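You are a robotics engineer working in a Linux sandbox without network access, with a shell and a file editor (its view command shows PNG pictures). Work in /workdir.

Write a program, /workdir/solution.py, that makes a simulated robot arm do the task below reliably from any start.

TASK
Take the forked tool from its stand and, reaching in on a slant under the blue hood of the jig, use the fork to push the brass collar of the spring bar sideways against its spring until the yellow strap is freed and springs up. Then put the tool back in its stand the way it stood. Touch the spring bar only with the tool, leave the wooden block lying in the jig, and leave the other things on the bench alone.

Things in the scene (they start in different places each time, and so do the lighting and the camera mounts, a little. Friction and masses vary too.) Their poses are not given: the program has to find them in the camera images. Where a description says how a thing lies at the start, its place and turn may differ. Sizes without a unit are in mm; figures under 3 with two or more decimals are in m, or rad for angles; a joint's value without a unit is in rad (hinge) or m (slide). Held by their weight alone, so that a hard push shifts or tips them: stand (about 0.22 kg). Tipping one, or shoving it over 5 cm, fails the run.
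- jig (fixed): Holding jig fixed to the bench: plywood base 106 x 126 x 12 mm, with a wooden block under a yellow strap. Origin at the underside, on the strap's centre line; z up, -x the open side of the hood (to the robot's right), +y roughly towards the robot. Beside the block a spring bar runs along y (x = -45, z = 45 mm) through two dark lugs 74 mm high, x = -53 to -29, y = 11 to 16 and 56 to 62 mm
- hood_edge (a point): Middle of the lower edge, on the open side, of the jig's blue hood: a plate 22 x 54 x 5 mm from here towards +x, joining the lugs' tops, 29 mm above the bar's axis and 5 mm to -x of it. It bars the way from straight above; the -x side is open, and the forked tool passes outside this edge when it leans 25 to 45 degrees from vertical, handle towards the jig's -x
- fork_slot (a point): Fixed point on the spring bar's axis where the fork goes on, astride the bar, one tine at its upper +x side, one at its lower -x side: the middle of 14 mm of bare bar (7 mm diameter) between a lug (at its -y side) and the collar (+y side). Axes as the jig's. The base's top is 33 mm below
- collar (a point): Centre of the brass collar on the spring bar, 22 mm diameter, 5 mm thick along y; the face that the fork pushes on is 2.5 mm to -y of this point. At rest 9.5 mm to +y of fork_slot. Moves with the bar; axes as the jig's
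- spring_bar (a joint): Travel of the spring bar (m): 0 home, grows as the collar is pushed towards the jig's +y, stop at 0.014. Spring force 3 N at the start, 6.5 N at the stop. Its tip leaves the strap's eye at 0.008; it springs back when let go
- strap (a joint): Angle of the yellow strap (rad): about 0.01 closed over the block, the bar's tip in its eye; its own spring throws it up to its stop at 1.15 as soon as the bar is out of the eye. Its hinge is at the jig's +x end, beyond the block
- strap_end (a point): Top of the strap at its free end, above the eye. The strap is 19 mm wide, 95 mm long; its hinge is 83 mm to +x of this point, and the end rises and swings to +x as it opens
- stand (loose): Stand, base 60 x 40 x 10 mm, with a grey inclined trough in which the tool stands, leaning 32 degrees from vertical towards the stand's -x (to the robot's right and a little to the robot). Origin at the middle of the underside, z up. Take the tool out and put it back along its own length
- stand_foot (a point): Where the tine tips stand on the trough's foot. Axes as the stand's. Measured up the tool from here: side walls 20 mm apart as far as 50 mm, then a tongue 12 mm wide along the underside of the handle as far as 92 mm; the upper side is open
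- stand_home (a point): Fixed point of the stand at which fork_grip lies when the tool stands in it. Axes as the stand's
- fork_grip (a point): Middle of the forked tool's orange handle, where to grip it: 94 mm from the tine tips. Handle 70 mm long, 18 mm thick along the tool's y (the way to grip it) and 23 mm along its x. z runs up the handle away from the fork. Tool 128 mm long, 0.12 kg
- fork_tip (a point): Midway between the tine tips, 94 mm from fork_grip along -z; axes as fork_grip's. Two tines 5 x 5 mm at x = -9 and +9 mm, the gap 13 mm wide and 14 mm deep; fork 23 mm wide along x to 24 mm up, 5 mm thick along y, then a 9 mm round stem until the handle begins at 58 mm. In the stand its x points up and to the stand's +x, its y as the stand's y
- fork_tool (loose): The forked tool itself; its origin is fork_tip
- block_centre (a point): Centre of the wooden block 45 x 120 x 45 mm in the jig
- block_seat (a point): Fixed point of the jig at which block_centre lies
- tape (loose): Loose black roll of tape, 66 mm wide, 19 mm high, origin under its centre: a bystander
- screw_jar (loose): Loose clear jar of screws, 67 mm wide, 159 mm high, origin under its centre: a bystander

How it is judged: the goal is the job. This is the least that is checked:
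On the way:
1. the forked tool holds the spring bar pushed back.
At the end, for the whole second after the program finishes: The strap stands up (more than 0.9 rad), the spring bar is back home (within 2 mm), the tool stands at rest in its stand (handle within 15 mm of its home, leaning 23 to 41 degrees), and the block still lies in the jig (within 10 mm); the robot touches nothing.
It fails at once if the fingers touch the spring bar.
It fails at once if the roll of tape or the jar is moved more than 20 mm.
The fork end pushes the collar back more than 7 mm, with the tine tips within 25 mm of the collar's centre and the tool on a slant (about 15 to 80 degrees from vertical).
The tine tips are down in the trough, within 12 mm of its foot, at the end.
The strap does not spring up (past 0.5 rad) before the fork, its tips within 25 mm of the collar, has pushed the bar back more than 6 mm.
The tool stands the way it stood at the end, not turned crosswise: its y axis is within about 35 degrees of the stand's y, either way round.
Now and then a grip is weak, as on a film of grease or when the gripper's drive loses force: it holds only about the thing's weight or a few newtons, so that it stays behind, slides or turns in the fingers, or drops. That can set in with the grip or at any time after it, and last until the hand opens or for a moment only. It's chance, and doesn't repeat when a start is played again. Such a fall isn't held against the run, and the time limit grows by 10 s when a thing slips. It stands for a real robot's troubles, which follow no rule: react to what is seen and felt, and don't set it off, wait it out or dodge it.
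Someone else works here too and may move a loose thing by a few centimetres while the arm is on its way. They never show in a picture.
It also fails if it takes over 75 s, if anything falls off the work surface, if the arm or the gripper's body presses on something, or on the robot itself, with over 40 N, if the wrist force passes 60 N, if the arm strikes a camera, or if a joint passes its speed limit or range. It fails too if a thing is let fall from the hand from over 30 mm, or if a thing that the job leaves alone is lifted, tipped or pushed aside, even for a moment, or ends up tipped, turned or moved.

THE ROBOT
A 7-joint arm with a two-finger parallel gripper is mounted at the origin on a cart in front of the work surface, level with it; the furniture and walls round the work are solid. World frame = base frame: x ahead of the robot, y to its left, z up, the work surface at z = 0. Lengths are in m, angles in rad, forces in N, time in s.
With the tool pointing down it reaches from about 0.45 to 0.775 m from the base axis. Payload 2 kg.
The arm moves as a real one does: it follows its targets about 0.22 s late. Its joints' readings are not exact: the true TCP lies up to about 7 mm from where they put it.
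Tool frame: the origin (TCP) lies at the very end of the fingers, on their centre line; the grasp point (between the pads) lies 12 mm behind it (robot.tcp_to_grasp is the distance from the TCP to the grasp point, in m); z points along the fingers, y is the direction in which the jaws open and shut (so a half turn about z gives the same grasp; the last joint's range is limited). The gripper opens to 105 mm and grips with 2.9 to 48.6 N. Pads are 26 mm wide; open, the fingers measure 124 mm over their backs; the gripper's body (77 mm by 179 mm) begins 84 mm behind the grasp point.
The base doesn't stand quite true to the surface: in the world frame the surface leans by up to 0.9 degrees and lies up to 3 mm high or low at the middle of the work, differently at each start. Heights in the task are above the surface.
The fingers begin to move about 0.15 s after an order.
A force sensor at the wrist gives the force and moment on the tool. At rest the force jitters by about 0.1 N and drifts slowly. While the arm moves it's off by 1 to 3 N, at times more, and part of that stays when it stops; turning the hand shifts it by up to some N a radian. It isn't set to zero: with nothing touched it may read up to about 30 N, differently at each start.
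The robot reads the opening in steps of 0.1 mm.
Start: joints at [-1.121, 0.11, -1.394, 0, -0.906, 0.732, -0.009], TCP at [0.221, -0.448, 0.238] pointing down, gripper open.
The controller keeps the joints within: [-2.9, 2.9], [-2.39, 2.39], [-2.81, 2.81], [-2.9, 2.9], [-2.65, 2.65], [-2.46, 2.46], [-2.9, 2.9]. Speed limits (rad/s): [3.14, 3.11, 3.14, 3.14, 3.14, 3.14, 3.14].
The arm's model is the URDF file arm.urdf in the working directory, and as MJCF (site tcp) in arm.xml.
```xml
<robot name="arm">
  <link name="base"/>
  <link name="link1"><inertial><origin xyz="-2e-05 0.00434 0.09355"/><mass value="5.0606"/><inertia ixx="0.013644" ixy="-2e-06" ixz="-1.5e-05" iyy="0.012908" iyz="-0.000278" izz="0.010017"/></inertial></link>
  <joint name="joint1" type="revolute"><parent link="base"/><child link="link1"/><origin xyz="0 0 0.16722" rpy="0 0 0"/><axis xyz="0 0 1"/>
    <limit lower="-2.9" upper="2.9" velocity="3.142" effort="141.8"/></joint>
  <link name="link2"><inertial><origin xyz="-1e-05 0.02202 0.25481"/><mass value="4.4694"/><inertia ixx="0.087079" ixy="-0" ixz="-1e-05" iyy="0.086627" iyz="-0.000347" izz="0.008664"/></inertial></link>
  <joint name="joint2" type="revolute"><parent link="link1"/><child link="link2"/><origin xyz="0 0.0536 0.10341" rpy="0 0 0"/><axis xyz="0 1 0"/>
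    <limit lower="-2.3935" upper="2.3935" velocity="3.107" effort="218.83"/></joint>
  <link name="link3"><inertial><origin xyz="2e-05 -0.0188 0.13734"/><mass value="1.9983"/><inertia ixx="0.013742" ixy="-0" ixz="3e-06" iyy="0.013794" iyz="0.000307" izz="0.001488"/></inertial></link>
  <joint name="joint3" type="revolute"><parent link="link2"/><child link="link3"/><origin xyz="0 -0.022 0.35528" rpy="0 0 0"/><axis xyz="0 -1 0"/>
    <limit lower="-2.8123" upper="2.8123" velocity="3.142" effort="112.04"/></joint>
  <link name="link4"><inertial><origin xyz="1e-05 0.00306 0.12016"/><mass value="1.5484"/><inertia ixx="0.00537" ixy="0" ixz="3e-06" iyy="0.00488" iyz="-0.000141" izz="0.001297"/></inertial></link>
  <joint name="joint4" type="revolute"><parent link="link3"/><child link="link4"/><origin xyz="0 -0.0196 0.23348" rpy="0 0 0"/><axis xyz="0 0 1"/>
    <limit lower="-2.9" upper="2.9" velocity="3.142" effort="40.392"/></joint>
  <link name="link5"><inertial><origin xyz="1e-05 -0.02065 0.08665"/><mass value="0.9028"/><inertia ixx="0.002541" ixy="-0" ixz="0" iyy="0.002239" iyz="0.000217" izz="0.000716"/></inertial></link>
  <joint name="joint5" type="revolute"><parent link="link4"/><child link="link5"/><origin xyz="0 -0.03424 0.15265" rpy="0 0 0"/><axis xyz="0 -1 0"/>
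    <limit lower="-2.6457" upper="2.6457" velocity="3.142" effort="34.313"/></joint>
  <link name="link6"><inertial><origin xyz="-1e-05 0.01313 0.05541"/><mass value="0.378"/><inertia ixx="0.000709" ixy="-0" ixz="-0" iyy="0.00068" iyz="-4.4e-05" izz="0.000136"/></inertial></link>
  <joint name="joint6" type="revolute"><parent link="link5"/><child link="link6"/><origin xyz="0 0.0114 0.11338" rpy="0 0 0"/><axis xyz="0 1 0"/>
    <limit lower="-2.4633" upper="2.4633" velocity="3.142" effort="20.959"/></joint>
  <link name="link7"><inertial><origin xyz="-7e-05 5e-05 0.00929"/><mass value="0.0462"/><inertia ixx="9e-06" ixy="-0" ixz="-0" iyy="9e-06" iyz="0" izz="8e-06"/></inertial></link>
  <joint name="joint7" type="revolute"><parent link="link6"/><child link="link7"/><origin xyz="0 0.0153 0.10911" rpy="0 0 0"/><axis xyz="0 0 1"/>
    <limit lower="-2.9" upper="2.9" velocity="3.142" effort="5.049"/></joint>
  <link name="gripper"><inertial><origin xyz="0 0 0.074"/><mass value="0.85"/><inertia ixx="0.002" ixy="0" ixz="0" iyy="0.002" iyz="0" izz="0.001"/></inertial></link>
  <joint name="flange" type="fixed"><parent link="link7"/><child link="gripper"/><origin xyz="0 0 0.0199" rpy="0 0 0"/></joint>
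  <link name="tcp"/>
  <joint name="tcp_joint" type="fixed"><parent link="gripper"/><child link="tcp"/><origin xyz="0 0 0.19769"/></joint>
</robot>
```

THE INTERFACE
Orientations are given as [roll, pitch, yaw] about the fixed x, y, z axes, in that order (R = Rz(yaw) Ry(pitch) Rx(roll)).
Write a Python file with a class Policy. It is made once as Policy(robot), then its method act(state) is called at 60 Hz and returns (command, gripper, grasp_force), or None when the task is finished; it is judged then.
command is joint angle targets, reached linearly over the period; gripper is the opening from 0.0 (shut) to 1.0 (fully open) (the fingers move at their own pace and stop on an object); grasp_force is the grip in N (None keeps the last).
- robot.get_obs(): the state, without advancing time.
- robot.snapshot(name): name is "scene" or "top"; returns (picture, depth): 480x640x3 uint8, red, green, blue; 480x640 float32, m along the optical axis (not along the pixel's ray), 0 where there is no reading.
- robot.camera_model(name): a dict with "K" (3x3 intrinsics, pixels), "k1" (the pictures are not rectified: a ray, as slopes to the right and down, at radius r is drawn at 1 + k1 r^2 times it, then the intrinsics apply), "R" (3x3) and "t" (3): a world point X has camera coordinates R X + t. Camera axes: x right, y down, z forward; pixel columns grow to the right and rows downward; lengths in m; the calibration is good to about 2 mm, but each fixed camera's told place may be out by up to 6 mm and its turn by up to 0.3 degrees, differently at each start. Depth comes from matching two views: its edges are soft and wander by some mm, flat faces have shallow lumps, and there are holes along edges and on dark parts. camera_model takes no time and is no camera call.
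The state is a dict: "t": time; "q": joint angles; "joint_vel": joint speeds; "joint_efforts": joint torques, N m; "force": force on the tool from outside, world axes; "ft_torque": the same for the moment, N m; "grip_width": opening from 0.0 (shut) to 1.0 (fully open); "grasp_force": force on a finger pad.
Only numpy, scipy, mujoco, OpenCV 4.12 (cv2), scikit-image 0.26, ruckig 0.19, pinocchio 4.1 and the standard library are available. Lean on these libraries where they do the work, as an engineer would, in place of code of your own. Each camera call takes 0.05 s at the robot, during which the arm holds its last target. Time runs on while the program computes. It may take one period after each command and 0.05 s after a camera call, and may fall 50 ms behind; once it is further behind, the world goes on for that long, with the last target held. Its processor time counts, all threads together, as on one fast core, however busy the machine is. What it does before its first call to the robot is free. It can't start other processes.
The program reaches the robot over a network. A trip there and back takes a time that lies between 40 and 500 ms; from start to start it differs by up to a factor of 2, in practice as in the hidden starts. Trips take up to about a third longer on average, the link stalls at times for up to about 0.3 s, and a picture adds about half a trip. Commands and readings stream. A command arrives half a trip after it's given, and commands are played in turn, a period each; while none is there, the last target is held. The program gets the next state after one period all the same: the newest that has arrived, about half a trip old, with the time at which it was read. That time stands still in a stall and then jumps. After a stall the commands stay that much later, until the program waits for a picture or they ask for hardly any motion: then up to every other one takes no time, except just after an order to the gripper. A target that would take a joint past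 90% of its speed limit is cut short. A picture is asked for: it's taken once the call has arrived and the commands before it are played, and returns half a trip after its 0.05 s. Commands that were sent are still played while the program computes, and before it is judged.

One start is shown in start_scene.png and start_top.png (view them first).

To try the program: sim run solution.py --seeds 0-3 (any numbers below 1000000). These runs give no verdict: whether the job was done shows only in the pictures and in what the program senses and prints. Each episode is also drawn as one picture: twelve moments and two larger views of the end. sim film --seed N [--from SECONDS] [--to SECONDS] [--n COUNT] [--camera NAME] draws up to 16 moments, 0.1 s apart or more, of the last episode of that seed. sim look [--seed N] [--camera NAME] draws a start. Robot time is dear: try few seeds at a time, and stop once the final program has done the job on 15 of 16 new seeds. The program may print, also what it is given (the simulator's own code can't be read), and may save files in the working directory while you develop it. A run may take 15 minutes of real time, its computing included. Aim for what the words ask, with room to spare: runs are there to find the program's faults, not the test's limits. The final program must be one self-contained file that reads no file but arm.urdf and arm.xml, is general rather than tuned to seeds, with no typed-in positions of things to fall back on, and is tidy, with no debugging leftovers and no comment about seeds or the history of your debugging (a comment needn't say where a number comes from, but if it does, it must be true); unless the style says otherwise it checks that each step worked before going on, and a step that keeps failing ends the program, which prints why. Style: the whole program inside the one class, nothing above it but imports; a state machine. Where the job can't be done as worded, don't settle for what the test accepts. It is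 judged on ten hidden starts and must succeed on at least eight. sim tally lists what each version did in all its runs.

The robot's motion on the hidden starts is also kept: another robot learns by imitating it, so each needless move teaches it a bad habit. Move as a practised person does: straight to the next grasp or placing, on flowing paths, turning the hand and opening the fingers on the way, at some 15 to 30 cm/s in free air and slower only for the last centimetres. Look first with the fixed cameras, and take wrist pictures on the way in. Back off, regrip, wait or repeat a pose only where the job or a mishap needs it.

View /workdir/start_scene.png

View /workdir/start_top.png

```bash
cd /workdir; ls -la; cat arm.xml; sim --help; sim run --help; sim look --help; sim film --help; nproc
```

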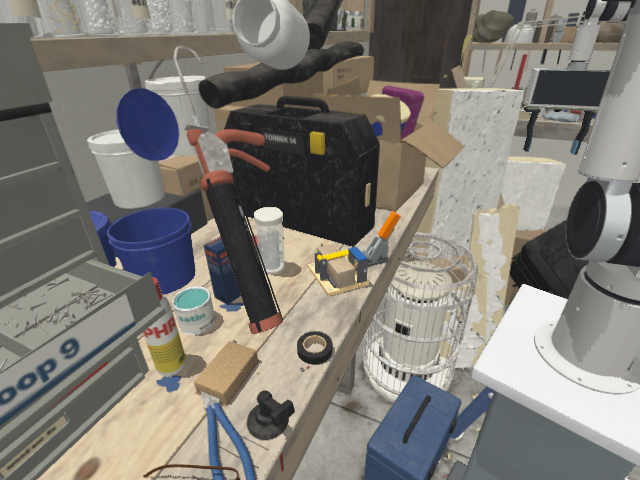

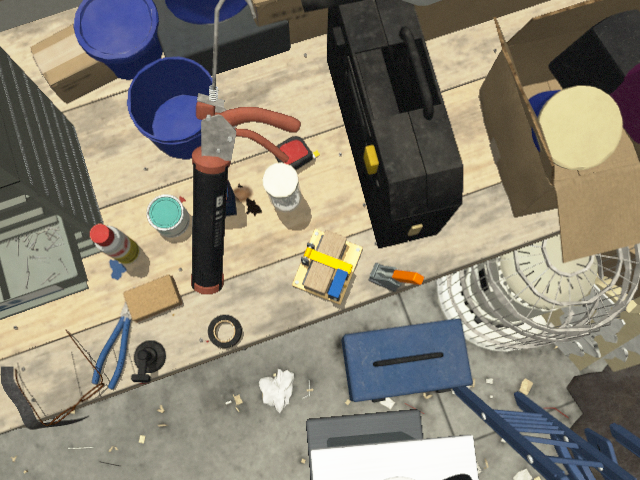

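```text
total 968
drwxr-xr-x  3 agent agent   4096 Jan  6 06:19 .
drwxr-xr-x 23 root  root    4096 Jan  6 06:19 ..
-rw-r--r--  1 agent agent   3462 Jan  1  1970 arm.urdf
-rw-r--r--  1 agent agent   2399 Jan  1  1970 arm.xml
drwxr-xr-x  2 agent agent   4096 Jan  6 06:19 pics
-rw-r--r--  1 agent agent 438252 Jan  1  1970 start_scene.png
-rw-r--r--  1 agent agent 530919 Jan  1  1970 start_top.png
<mujoco model="arm">
  <compiler angle="radian" eulerseq="XYZ"/>
  <worldbody>
    <body name="link1" pos="0 0 0.16722" euler="0 0 0">
      <joint name="joint1" axis="0 0 1" range="-2.9 2.9" armature="4.06"/>
      <inertial pos="-2e-05 0.00434 0.09355" mass="5.0606" fullinertia="0.013644 0.012908 0.010017 -2e-06 -1.5e-05 -0.000278"/>
      <body name="link2" pos="0 0.0536 0.10341" euler="0 0 0">
        <joint name="joint2" axis="0 1 0" range="-2.3935 2.3935" armature="6.89"/>
        <inertial pos="-1e-05 0.02202 0.25481" mass="4.4694" fullinertia="0.087079 0.086627 0.008664 -0 -1e-05 -0.000347"/>
        <body name="link3" pos="0 -0.022 0.35528" euler="0 0 0">
          <joint name="joint3" axis="0 -1 0" range="-2.8123 2.8123" armature="2.38"/>
          <inertial pos="2e-05 -0.0188 0.13734" mass="1.9983" fullinertia="0.013742 0.013794 0.001488 -0 3e-06 0.000307"/>
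          <body name="link4" pos="0 -0.0196 0.23348" euler="0 0 0">
            <joint name="joint4" axis="0 0 1" range="-2.9 2.9" armature="0.351"/>
            <inertial pos="1e-05 0.00306 0.12016" mass="1.5484" fullinertia="0.00537 0.00488 0.001297 0 3e-06 -0.000141"/>
            <body name="link5" pos="0 -0.03424 0.15265" euler="0 0 0">
              <joint name="joint5" axis="0 -1 0" range="-2.6457 2.6457" armature="0.252"/>
              <inertial pos="1e-05 -0.02065 0.08665" mass="0.9028" fullinertia="0.002541 0.002239 0.000716 -0 0 0.000217"/>
              <body name="link6" pos="0 0.0114 0.11338" euler="0 0 0">
                <joint name="joint6" axis="0 1 0" range="-2.4633 2.4633" armature="0.122"/>
                <inertial pos="-1e-05 0.01313 0.05541" mass="0.378" fullinertia="0.000709 0.00068 0.000136 -0 -0 -4.4e-05"/>
                <body name="link7" pos="0 0.0153 0.10911" euler="0 0 0">
                  <joint name="joint7" axis="0 0 1" range="-2.9 2.9" armature="0.00959"/>
                  <inertial pos="-7e-05 5e-05 0.00929" mass="0.0462" fullinertia="9e-06 9e-06 8e-06 -0 -0 0"/>
                  <body name="gripper" pos="0 0 0.0199" euler="0 0 0">
                    <inertial pos="0 0 0.074" mass="0.85" diaginertia="0.002 0.002 0.001"/>
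                    <site name="tcp" pos="0 0 0.19769"/>
                  </body>
                </body>
              </body>
            </body>
          </body>
        </body>
      </body>
    </body>
  </worldbody>
</mujoco>usage: sim [-h] {run,look,film,tally} ...

positional arguments:
  {run,look,film,tally}

options:
  -h, --help            show this help message and exit
usage: sim run [-h] [--seeds SEEDS] [--film] program

positional arguments:
  program

options:
  -h, --help     show this help message and exit
  --seeds SEEDS
  --film
usage: sim look [-h] [--seed SEED] [--camera CAMERA]

options:
  -h, --help       show this help message and exit
  --seed SEED
  --camera CAMERA
usage: sim film [-h] [--seed SEED] [--from START] [--to STOP] [--n N]
                [--camera CAMERA]

options:
  -h, --help       show this help message and exit
  --seed SEED
  --from START
  --to STOP
  --n N
  --camera CAMERA
4
```

```bash
cd /workdir; mkdir -p dev data; cat > dev/grab.py <<'E'
import numpy as np, pickle, time, os
class Policy:
    def __init__(s, robot):
        s.r=robot; d={}
        d['obs']=robot.get_obs()
        for n in ('top','scene'):
            d[n+'_m']=robot.camera_model(n)
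            d[n]=[robot.snapshot(n) for _ in range(2)]
        d['obs2']=robot.get_obs()
        print(d['obs'],d['obs2']['t'],d['top_m'],d['scene_m'],[a for a in dir(robot) if a[0]!='_'])
        i=0
        while os.path.exists(f'/workdir/data/g{i}.pkl'): i+=1
        pickle.dump(d,open(f'/workdir/data/g{i}.pkl','wb'))
    def act(s,st): return None
E
time sim run dev/grab.py --seeds 0-3; ls data pics
```

```text
seed 0: ran (2.79 s)
  peaks (forces smoothed over 0.04 s; joint_speed as a share of its limit): {'wrist_N': 0.02, 'joint_speed': 0.0}
  printed:
    {'t': 0.0, 'q': array([-1.12089816e+00,  1.10642187e-01, -1.39455625e+00,  7.49722034e-05,
           -9.06104077e-01,  7.31698581e-01, -8.89759162e-03]), 'joint_vel': array([-6.32554587e-04, -8.20468407e-05, -1.01973173e-03,  7.18529538e-05,
            1.39297332e-03,  1.15731307e-03, -3.43399235e-05]), 'joint_efforts': array([-1.54793848e-01, -2.05800407e+01,  1.76308531e+01, -5.39125401e-01,
            1.46932080e+00, -1.65181011e-03,  5.71217076e-02]), 'force': array([ 3.07684766,  5.64067359, -9.43071131]), 'ft_torque': array([ 0.20108825, -0.19770275, -0.05592362]), 'grasp_force': 0.0, 'grip_width': 1.0002852253280092} 1.3917 {'K': array([[679.30574316,   0.        , 317.36657908],
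           [  0.        , 679.30574316, 243.09464013],
           [  0.        ,   0.        ,   1.        ]]), 'k1': -0.03752960976882892, 'R': array([[-0.00434871, -0.99996421, -0.00725761],
           [-0.97791089,  0.00576928, -0.20894257],
           [ 0.20897696,  0.00618866, -0.97790098]]), 't': array([0.14358209, 0.5484402 , 1.2865131 ])} {'K': array([[359.30396776,   0.        , 319.45791848],
           [  0.        , 359.30396776, 242.78408653],
           [  0.        ,   0.        ,   1.        ]]), 'k1': -0.011342794666634773, 'R': array([[-0.76877126, -0.6389196 , -0.02779381],
           [-0.32127219,  0.42341439, -0.84705634],
           [ 0.5529692 , -0.64226319, -0.53077591]]), 't': array([0.46448956, 0.18935327, 0.6664563 ])} ['IKError', 'camera_model', 'get_obs', 'snapshot', 'tcp_to_grasp']
seed 1: ran (2.74 s)
  peaks (forces smoothed over 0.04 s; joint_speed as a share of its limit): {'wrist_N': 0.02, 'joint_speed': 0.0}
  printed:
    {'t': 0.0, 'q': array([-1.12090730e+00,  1.10642384e-01, -1.39455655e+00,  6.58925264e-05,
           -9.06101980e-01,  7.31701305e-01, -8.90039527e-03]), 'joint_vel': array([-7.41010316e-04,  3.39118332e-05,  1.50331335e-03,  3.93380127e-04,
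            6.77616035e-05,  8.73391127e-04,  9.03039024e-06]), 'joint_efforts': array([ 1.78916971e-01, -2.98241636e+01,  2.05665907e+01, -4.11239087e-01,
            1.51348766e+00,  2.59661061e-02,  5.59572449e-02]), 'force': array([ 0.764559  , -5.57208369, -2.4370887 ]), 'ft_torque': array([-0.06155973, -0.02466338,  0.0071083 ]), 'grasp_force': 0.0, 'grip_width': 1.0002852253280092} 1.3083 {'K': array([[679.30574316,   0.        , 317.36657908],
           [  0.        , 679.30574316, 243.09464013],
           [  0.        ,   0.        ,   1.        ]]), 'k1': -0.03752960976882892, 'R': array([[-0.01894322, -0.99981126,  0.00431278],
           [-0.98473718,  0.01791083, -0.1731239 ],
           [ 0.17301398, -0.00752648, -0.98489061]]), 't': array([0.13381048, 0.51484012, 1.30052751])} {'K': array([[359.30396776,   0.        , 319.45791848],
           [  0.        , 359.30396776, 242.78408653],
           [  0.        ,   0.        ,   1.        ]]), 'k1': -0.011342794666634773, 'R': array([[-0.73534407, -0.67767518,  0.00504448],
           [-0.36561611,  0.39043998, -0.84491507],
           [ 0.57060841, -0.62314763, -0.53487669]]), 't': array([0.50281859, 0.21144792, 0.65737931])} ['IKError', 'camera_model', 'get_obs', 'snapshot', 'tcp_to_grasp']
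seed 2: ran (2.79 s)
  peaks (forces smoothed over 0.04 s; joint_speed as a share of its limit): {'wrist_N': 0.02, 'joint_speed': 0.0}
  printed:
    {'t': 0.0, 'q': array([-1.12089188e+00,  1.10638635e-01, -1.39455556e+00,  7.67115764e-05,
           -9.06105342e-01,  7.31703894e-01, -8.89958845e-03]), 'joint_vel': array([ 0.00025856,  0.00023913,  0.00089467, -0.00064395, -0.00031946,
            0.00051657, -0.00015957]), 'joint_efforts': array([-2.32262106e-01, -2.97296488e+01,  2.04819488e+01, -5.52519685e-01,
            1.48849327e+00,  1.42714768e-03, -9.91717108e-03]), 'force': array([-0.23248891, -1.96326149, -8.14498712]), 'ft_torque': array([-0.02555895,  0.12310431, -0.03135494]), 'grasp_force': 0.0, 'grip_width': 1.0002852253280092} 1.3917 {'K': array([[679.30574316,   0.        , 317.36657908],
           [  0.        , 679.30574316, 243.09464013],
           [  0.        ,   0.        ,   1.        ]]), 'k1': -0.03752960976882892, 'R': array([[-0.0244555 , -0.9995337 , -0.01828419],
           [-0.97808332,  0.0277056 , -0.20636233],
           [ 0.20677268,  0.01283677, -0.9783048 ]]), 't': array([0.14274078, 0.5291841 , 1.3104617 ])} {'K': array([[359.30396776,   0.        , 319.45791848],
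           [  0.        , 359.30396776, 242.78408653],
           [  0.        ,   0.        ,   1.        ]]), 'k1': -0.011342794666634773, 'R': array([[-0.7457792 , -0.66615215, -0.0073954 ],
           [-0.35377492,  0.40542022, -0.84289842],
           [ 0.56449684, -0.62599981, -0.53802189]]), 't': array([0.46461461, 0.20294304, 0.66449731])} ['IKError', 'camera_model', 'get_obs', 'snapshot', 'tcp_to_grasp']
seed 3: ran (2.59 s)
  peaks (forces smoothed over 0.04 s; joint_speed as a share of its limit): {'wrist_N': 0.01, 'joint_speed': 0.0}
  printed:
    {'t': 0.0, 'q': array([-1.12088892e+00,  1.10649946e-01, -1.39455714e+00,  8.07573288e-05,
           -9.06096642e-01,  7.31696694e-01, -8.89932399e-03]), 'joint_vel': array([ 1.01008533e-04,  2.33623390e-04,  2.89466140e-04, -2.85117797e-04,
           -4.43649528e-04,  1.45891434e-05,  2.42460928e-04]), 'joint_efforts': array([ -0.30700937, -30.15426341,  20.48867809,  -0.64013155,
             1.44871089,   0.05792049,   0.06925011]), 'force': array([2.7216131 , 0.12312243, 0.51602443]), 'ft_torque': array([ 0.0016706 , -0.03918437, -0.03114139]), 'grasp_force': 0.0, 'grip_width': 1.0002852253280092} 1.2083 {'K': array([[679.30574316,   0.        , 317.36657908],
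           [  0.        , 679.30574316, 243.09464013],
           [  0.        ,   0.        ,   1.        ]]), 'k1': -0.03752960976882892, 'R': array([[-0.01216485, -0.99987897, -0.00969896],
           [-0.97833202,  0.0139065 , -0.20657462],
           [ 0.2066845 ,  0.00697585, -0.97838278]]), 't': array([0.13571623, 0.52718774, 1.30163671])} {'K': array([[359.30396776,   0.        , 319.45791848],
           [  0.        , 359.30396776, 242.78408653],
           [  0.        ,   0.        ,   1.        ]]), 'k1': -0.011342794666634773, 'R': array([[-0.73215455, -0.68110872,  0.00637351],
           [-0.35995799,  0.37895745, -0.85253827],
           [ 0.57825596, -0.62648397, -0.52262595]]), 't': array([0.47877663, 0.21527303, 0.66018101])} ['IKError', 'camera_model', 'get_obs', 'snapshot', 'tcp_to_grasp']
4 run
data:
g0.pkl
g1.pkl
g2.pkl
g3.pkl

pics:

real	0m28.563s
user	0m0.049s
sys	0m0.016s
```

```bash
cd /workdir; cat > dev/view.py <<'E'
import pickle,numpy as np,cv2,sys
def proj(m,X):
    c=m['R']@X+m['t'];s=c[:2]/c[2];s=s*(1+m['k1']*s@s);return m['K'][:2,:2]@s+m['K'][:2,2]
ids=[int(a) for a in sys.argv[1:]]
for n,hw,hh,sc in(('top',90,60,5),('scene',75,50,6)):
  rows=[]
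  for i in ids:
    d=pickle.load(open(f'data/g{i}.pkl','rb'))
    im,dp=d[n][0];u,v=proj(d[n+'_m'],np.array([.53,.07,.04])).astype(int)
    a=im[v-hh:v+hh,u-hw:u+hw,::-1];b=dp[v-hh:v+hh,u-hw:u+hw]
    m=d[n+'_m'];vv,uu=np.mgrid[v-hh:v+hh,u-hw:u+hw]
    r=np.stack([(uu-m['K'][0,2])/m['K'][0,0],(vv-m['K'][1,2])/m['K'][0,0],np.ones(uu.shape)],-1)
    X=(r*b[...,None]-m['t'])@m['R']
    z=cv2.applyColorMap(np.clip((X[...,2]+.02)/.16*255,0,255).astype(np.uint8),cv2.COLORMAP_TURBO);z[b==0]=0
    rows.append(cv2.resize(np.hstack([a,z]),None,fx=sc,fy=sc,interpolation=cv2.INTER_NEAREST))
  cv2.imwrite(f'pics/v_{n}.png',np.vstack(rows))
E
python3 dev/view.py 0 1 2; sim look --seed 1; sim look --seed 2 --camera top; ls pics
```

View /workdir/pics/v_top.png

View /workdir/pics/v_scene.png

```text
picture: /workdir/pics/look_1.png
picture: /workdir/pics/look_2.png
look_1.png
look_2.png
v_scene.png
v_top.png
```

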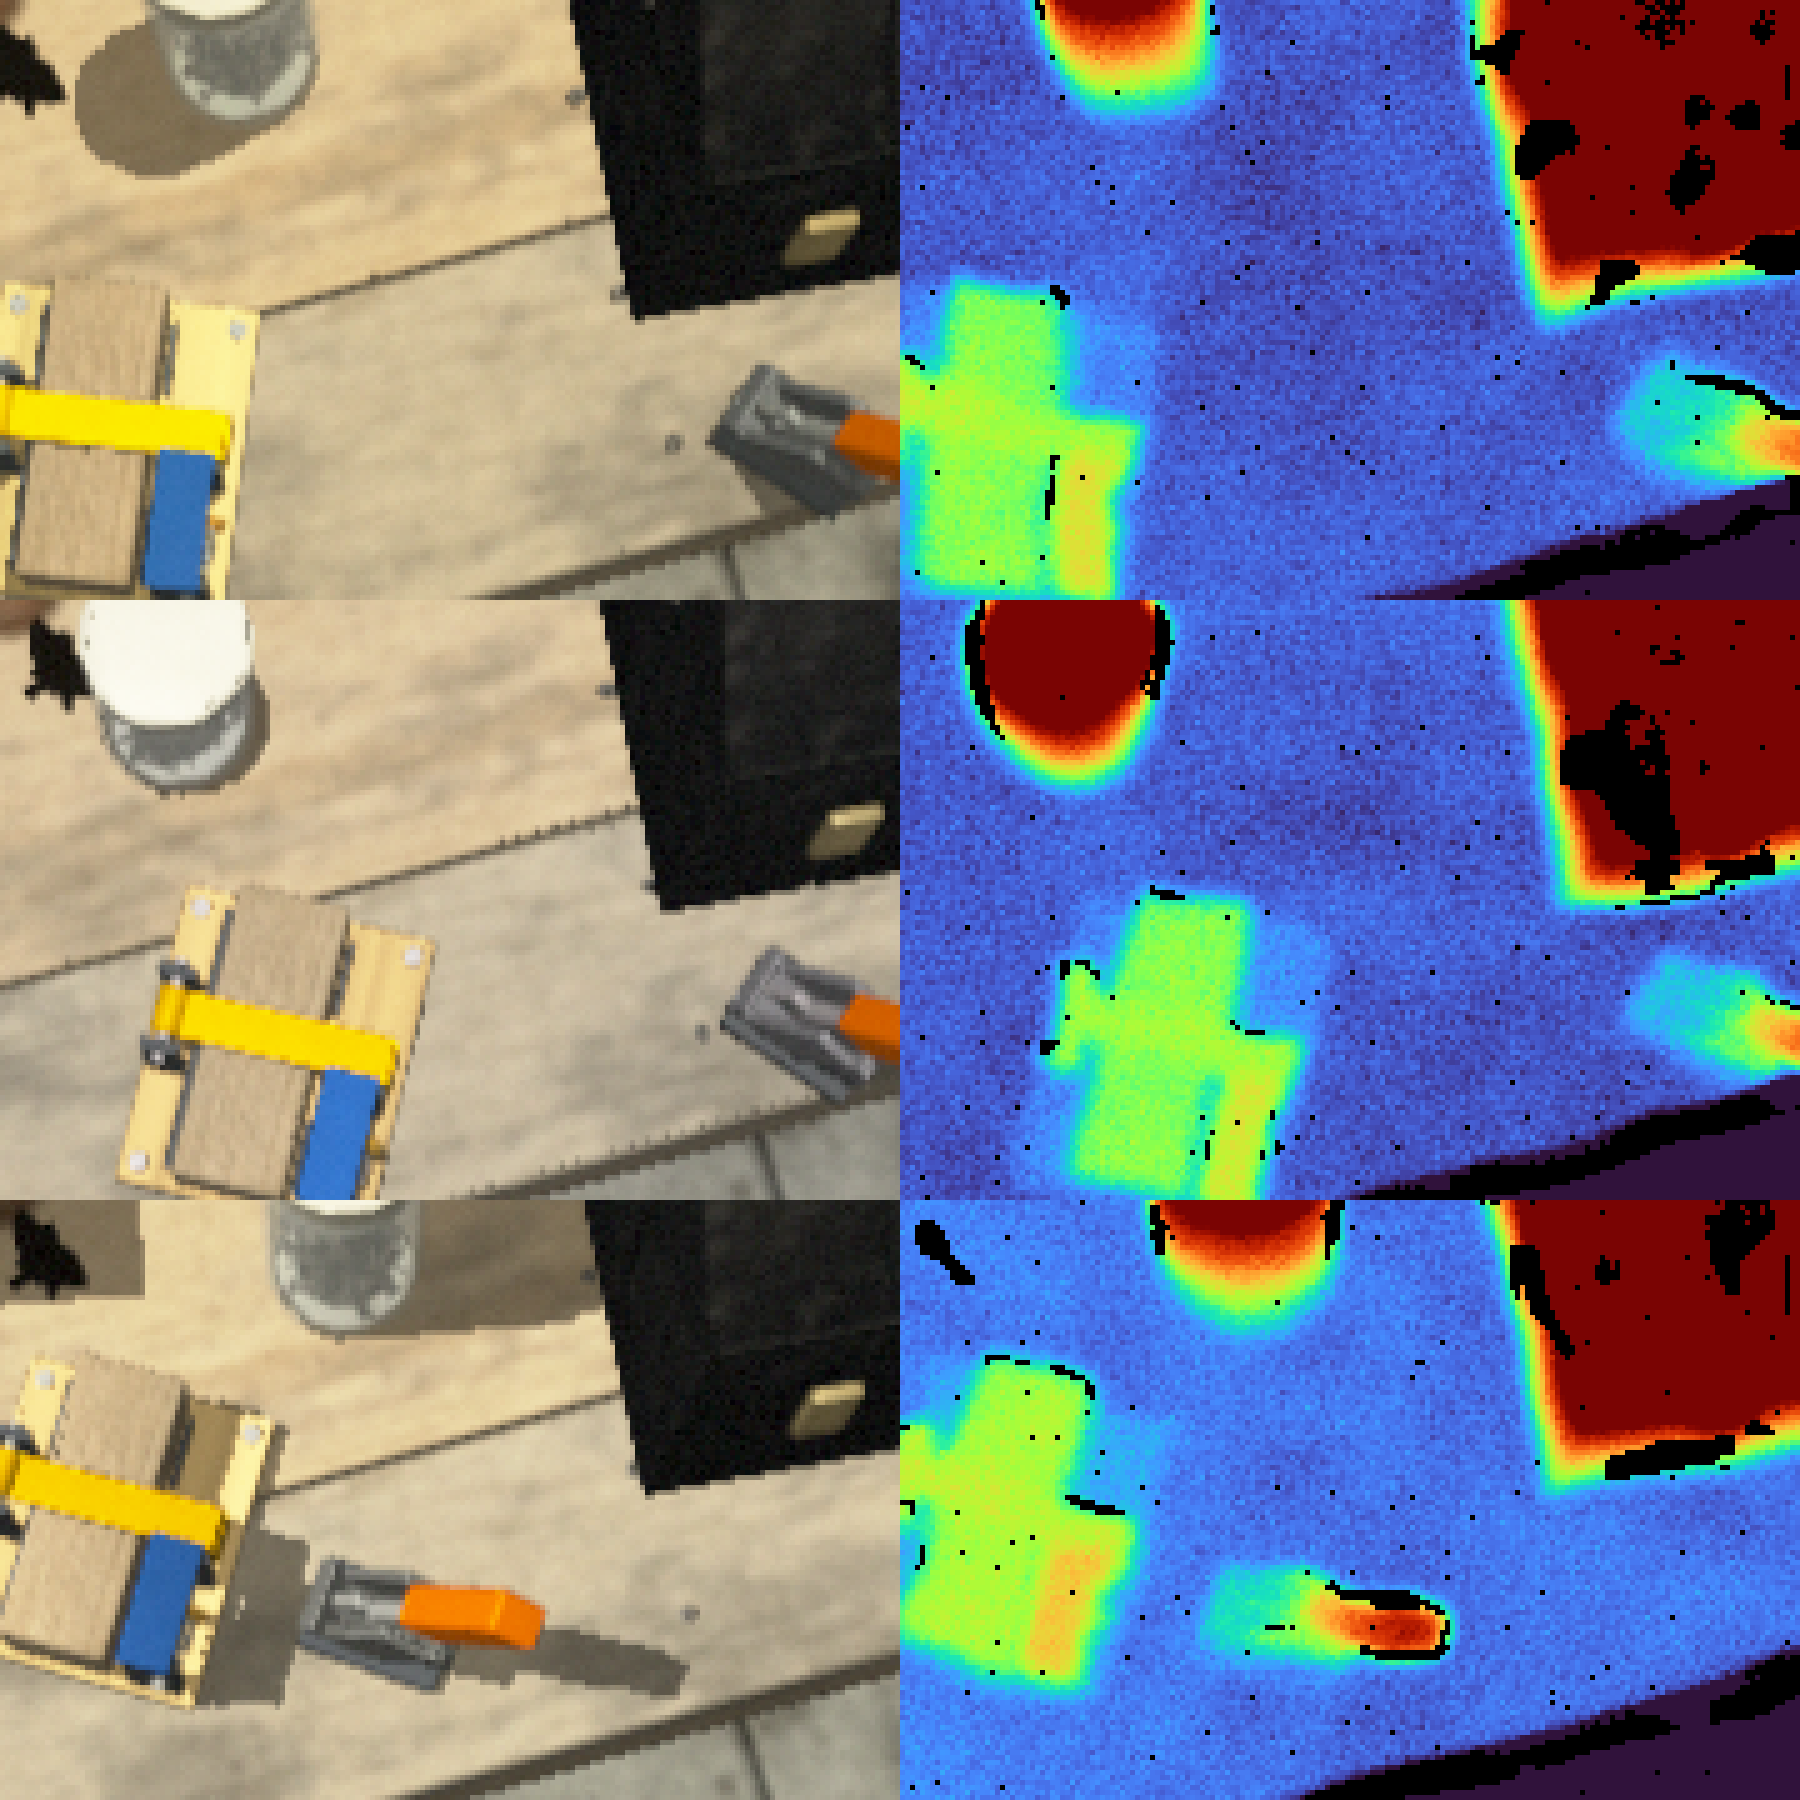

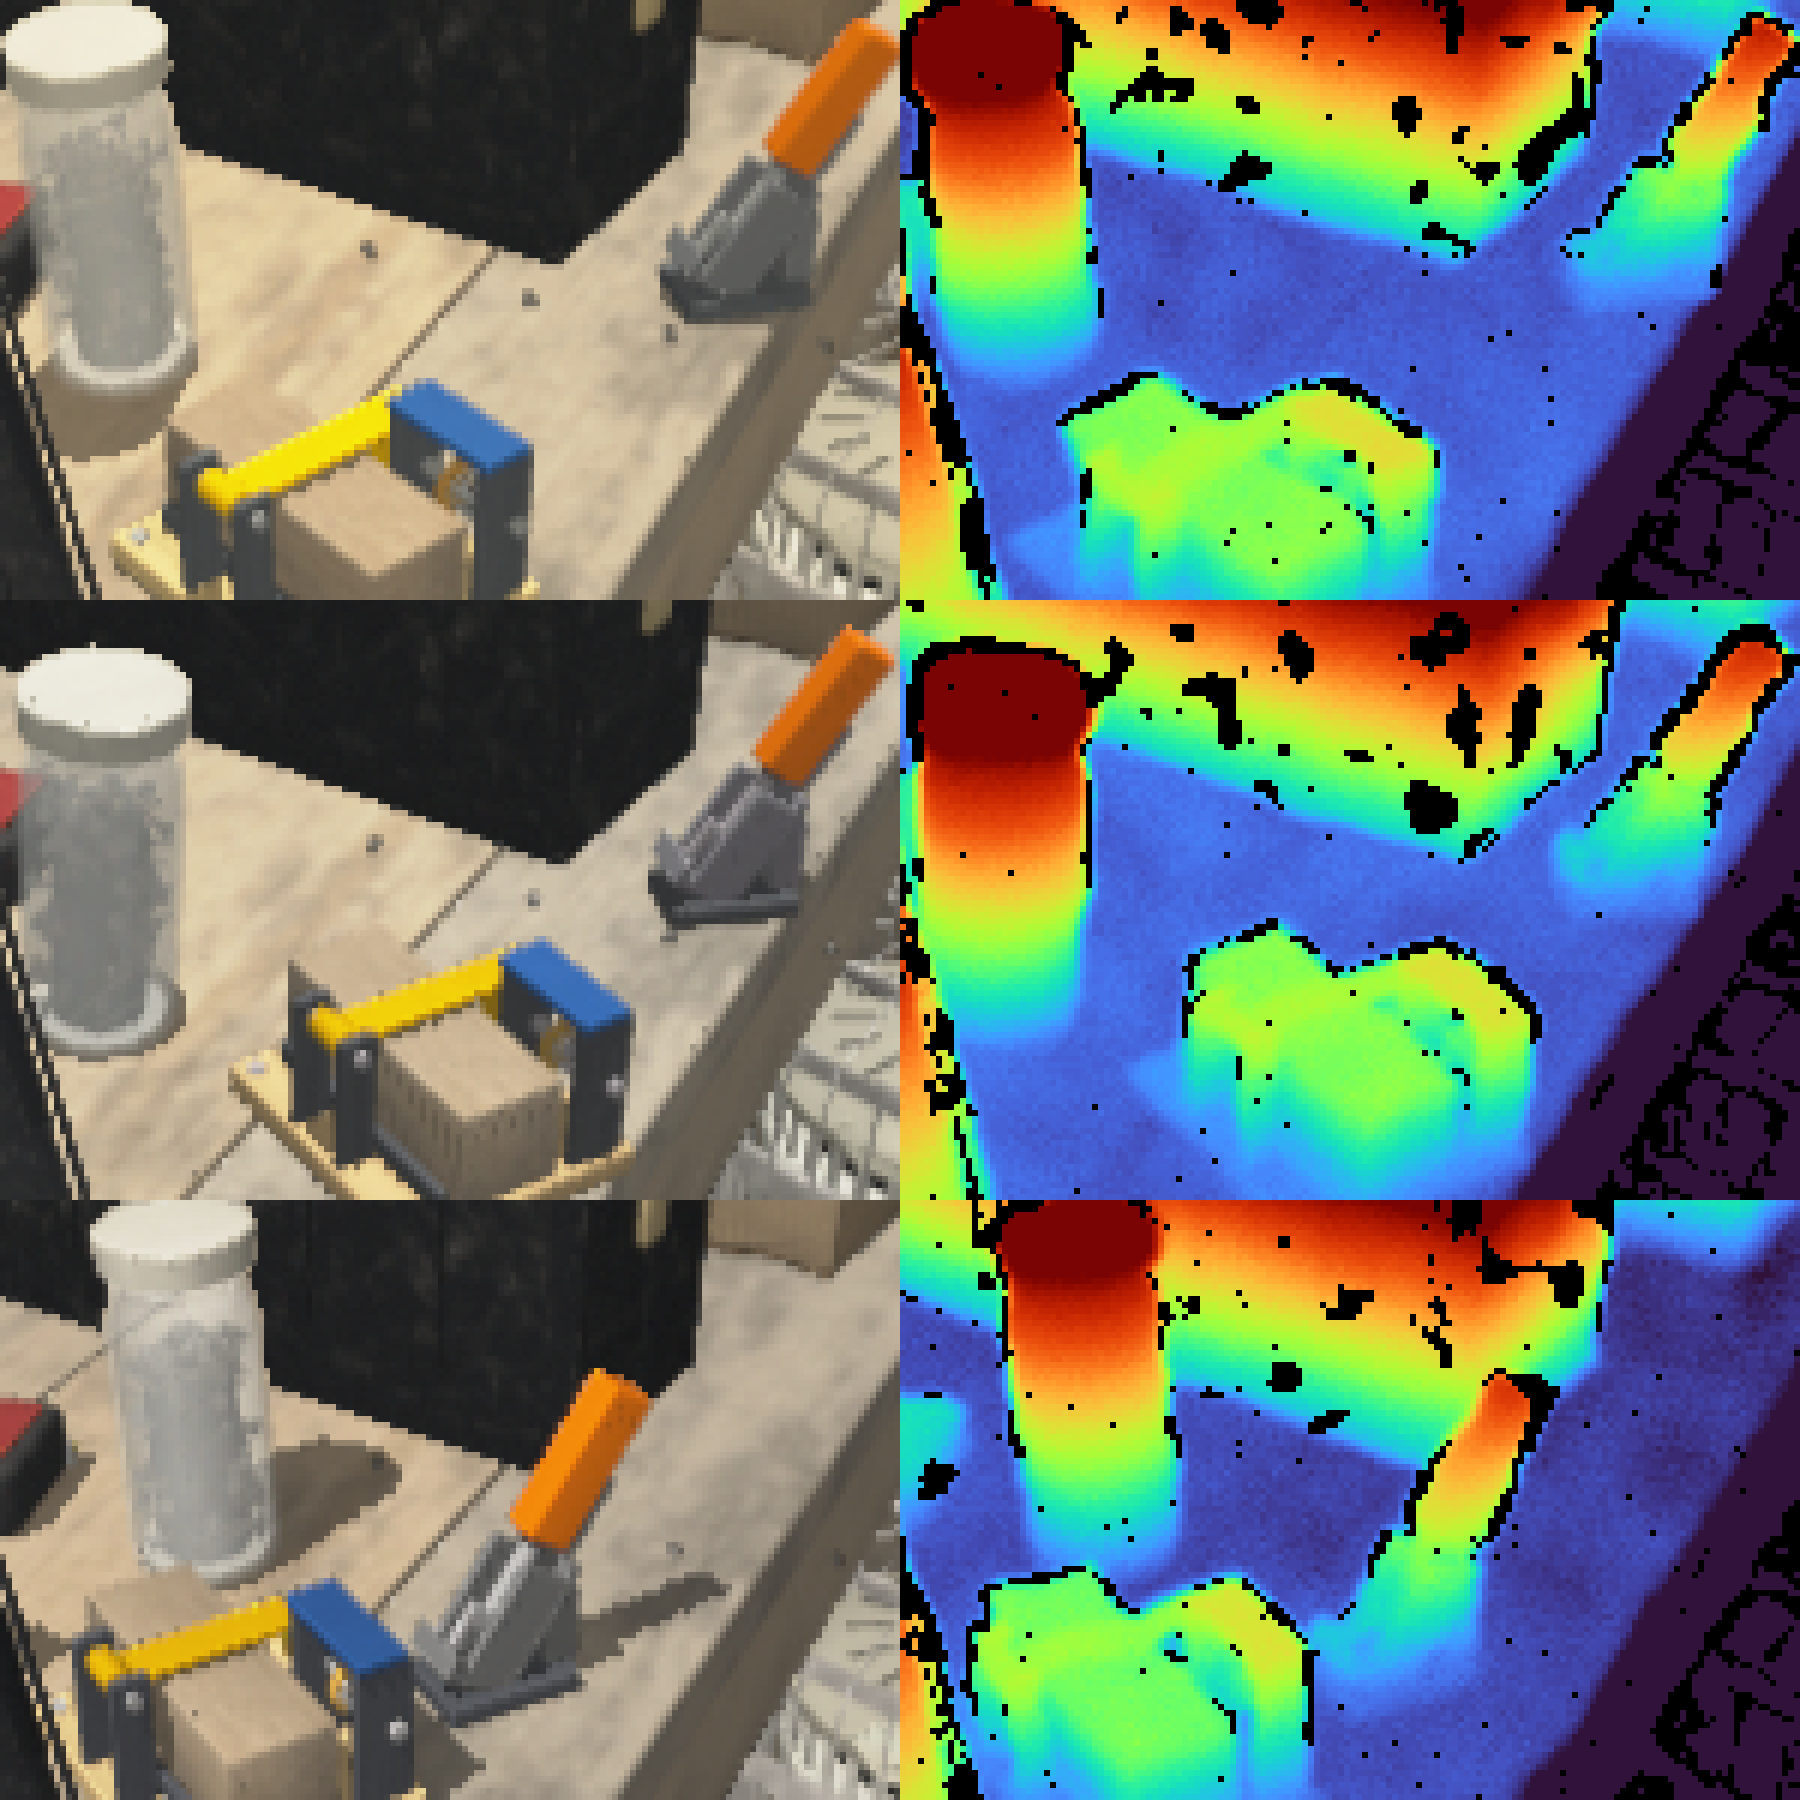

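```bash
cd /workdir; cat > dev/v2.py <<'E'
import pickle,numpy as np,cv2
d=pickle.load(open('data/g2.pkl','rb'))
for n in('top','scene'):
    m=d[n+'_m'];print(n,-m['R'].T@m['t'])
im=d['scene'][0][0];t=d['top'][0][0]
a=cv2.resize(im[0:180,490:640,::-1],(750,900),interpolation=0)
b=cv2.resize(t[230:320,280:405,::-1],(1250,900),interpolation=0)
cv2.imwrite('pics/a.png',np.hstack([a,b]))
print(np.std(t.astype(float)-d['top'][1][0]))
da=d['top'][0][1]-d['top'][1][1];print(np.median(abs(da[200:300,300:400])))
np.set_printoptions(linewidth=200)
print(t[280:300,300:325,2].astype(int)-t[280:300,300:325,0])
E
python3 dev/v2.py
```

View /workdir/pics/a.png

View /workdir/pics/look_1.png

```text
top [0.25010927 0.11119076 1.39384453]
scene [0.04318944 0.643202   0.53201048]
2.780710364167348
0.0035673976
[[-23 -22 -21 -23 -20 -22 -19 -21 -18 -22 -21 -23 -23 -35 -45 -43 -46 -45 -46 -48 -46 -49 -48 -48 -49]
 [-22 -22 -23 -21 -21 -21 -21 -19 -22 -21 -20 -24 -25 -45 -47 -44 -47 -47 -47 -48 -45 -46 -50 -49 -50]
 [-21 -24 -22 -24 -23 -23 -23 -20 -19 -20 -23 -23 -28 -46 -46 -46 -45 -47 -47 -48 -49 -50 -47 -52 -50]
 [-21 -23 -25 -23 -23 -23 -23 -20 -23 -23 -27 -24 -28 -48 -49 -48 -46 -47 -48 -47 -48 -51 -50 -51 -51]
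 [-19 -23 -25 -22 -21 -21 -24 -24 -23 -24 -24 -23 -30 -49 -49 -48 -47 -48 -47 -48 -47 -50 -49 -49 -50]
 [-22 -23 -34 -32 -32 -34 -33 -35 -38 -35 -35 -24 -36 -48 -50 -48 -47 -49 -46 -46 -48 -48 -51 -48 -49]
 [-33 -34 -45 -44 -47 -45 -46 -48 -46 -48 -47 -36 -48 -49 -51 -48 -47 -48 -46 -47 -49 -48 -50 -50 -49]
 [-44 -43 -45 -43 -45 -46 -45 -48 -46 -47 -47 -48 -47 -47 -48 -48 -48 -49 -49 -50 -50 -50 -49 -53 -50]
 [-43 -42 -46 -43 -46 -42 -44 -43 -47 -48 -51 -50 -48 -46 -47 -46 -47 -46 -47 -49 -49 -51 -49 -51 -50]
 [-43 -40 -43 -41 -42 -40 -43 -41 -45 -47 -49 -48 -49 -45 -47 -47 -46 -47 -47 -46 -49 -49 -49 -51 -50]
 [-39 -40 -40 -41 -40 -40 -39 -41 -43 -43 -44 -47 -47 -46 -45 -45 -46 -45 -46 -48 -48 -48 -48 -48 -51]
 [-37 -36 -39 -41 -38 -39 -38 -41 -42 -43 -42 -45 -42 -42 -45 -44 -44 -47 -44 -46 -52 -50 -48 -47 -49]
 [-36 -37 -38 -38 -40 -40 -41 -40 -39 -39 -40 -39 -42 -41 -39 -45 -45 -46 -45 -47 -48 -47 -46 -48 -47]
 [-35 -38 -35 -37 -37 -43 -40 -38 -39 -40 -40 -39 -40 -38 -41 -42 -44 -46 -47 -48 -47 -48 -49 -47 -47]
 [-36 -36 -37 -35 -37 -39 -38 -34 -36 -39 -37 -39 -37 -40 -40 -41 -42 -45 -46 -46 -46 -47 -51 -49 -44]
 [-37 -35 -39 -35 -34 -37 -38 -39 -36 -38 -39 -38 -40 -41 -39 -40 -43 -44 -45 -47 -43 -46 -48 -49 -47]
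 [-34 -38 -35 -35 -38 -36 -39 -39 -40 -36 -37 -37 -41 -37 -40 -39 -40 -43 -45 -47 -44 -45 -48 -48 -49]
 [-36 -35 -33 -35 -35 -36 -41 -38 -40 -37 -38 -37 -38 -36 -38 -37 -38 -39 -45 -43 -45 -46 -47 -49 -48]
 [-34 -33 -35 -33 -34 -37 -36 -36 -39 -38 -39 -38 -37 -35 -35 -37 -37 -40 -38 -45 -43 -45 -44 -48 -48]
 [-36 -36 -36 -35 -34 -37 -39 -37 -38 -35 -36 -36 -37 -40 -33 -38 -34 -37 -41 -41 -45 -43 -46 -49 -48]]
```

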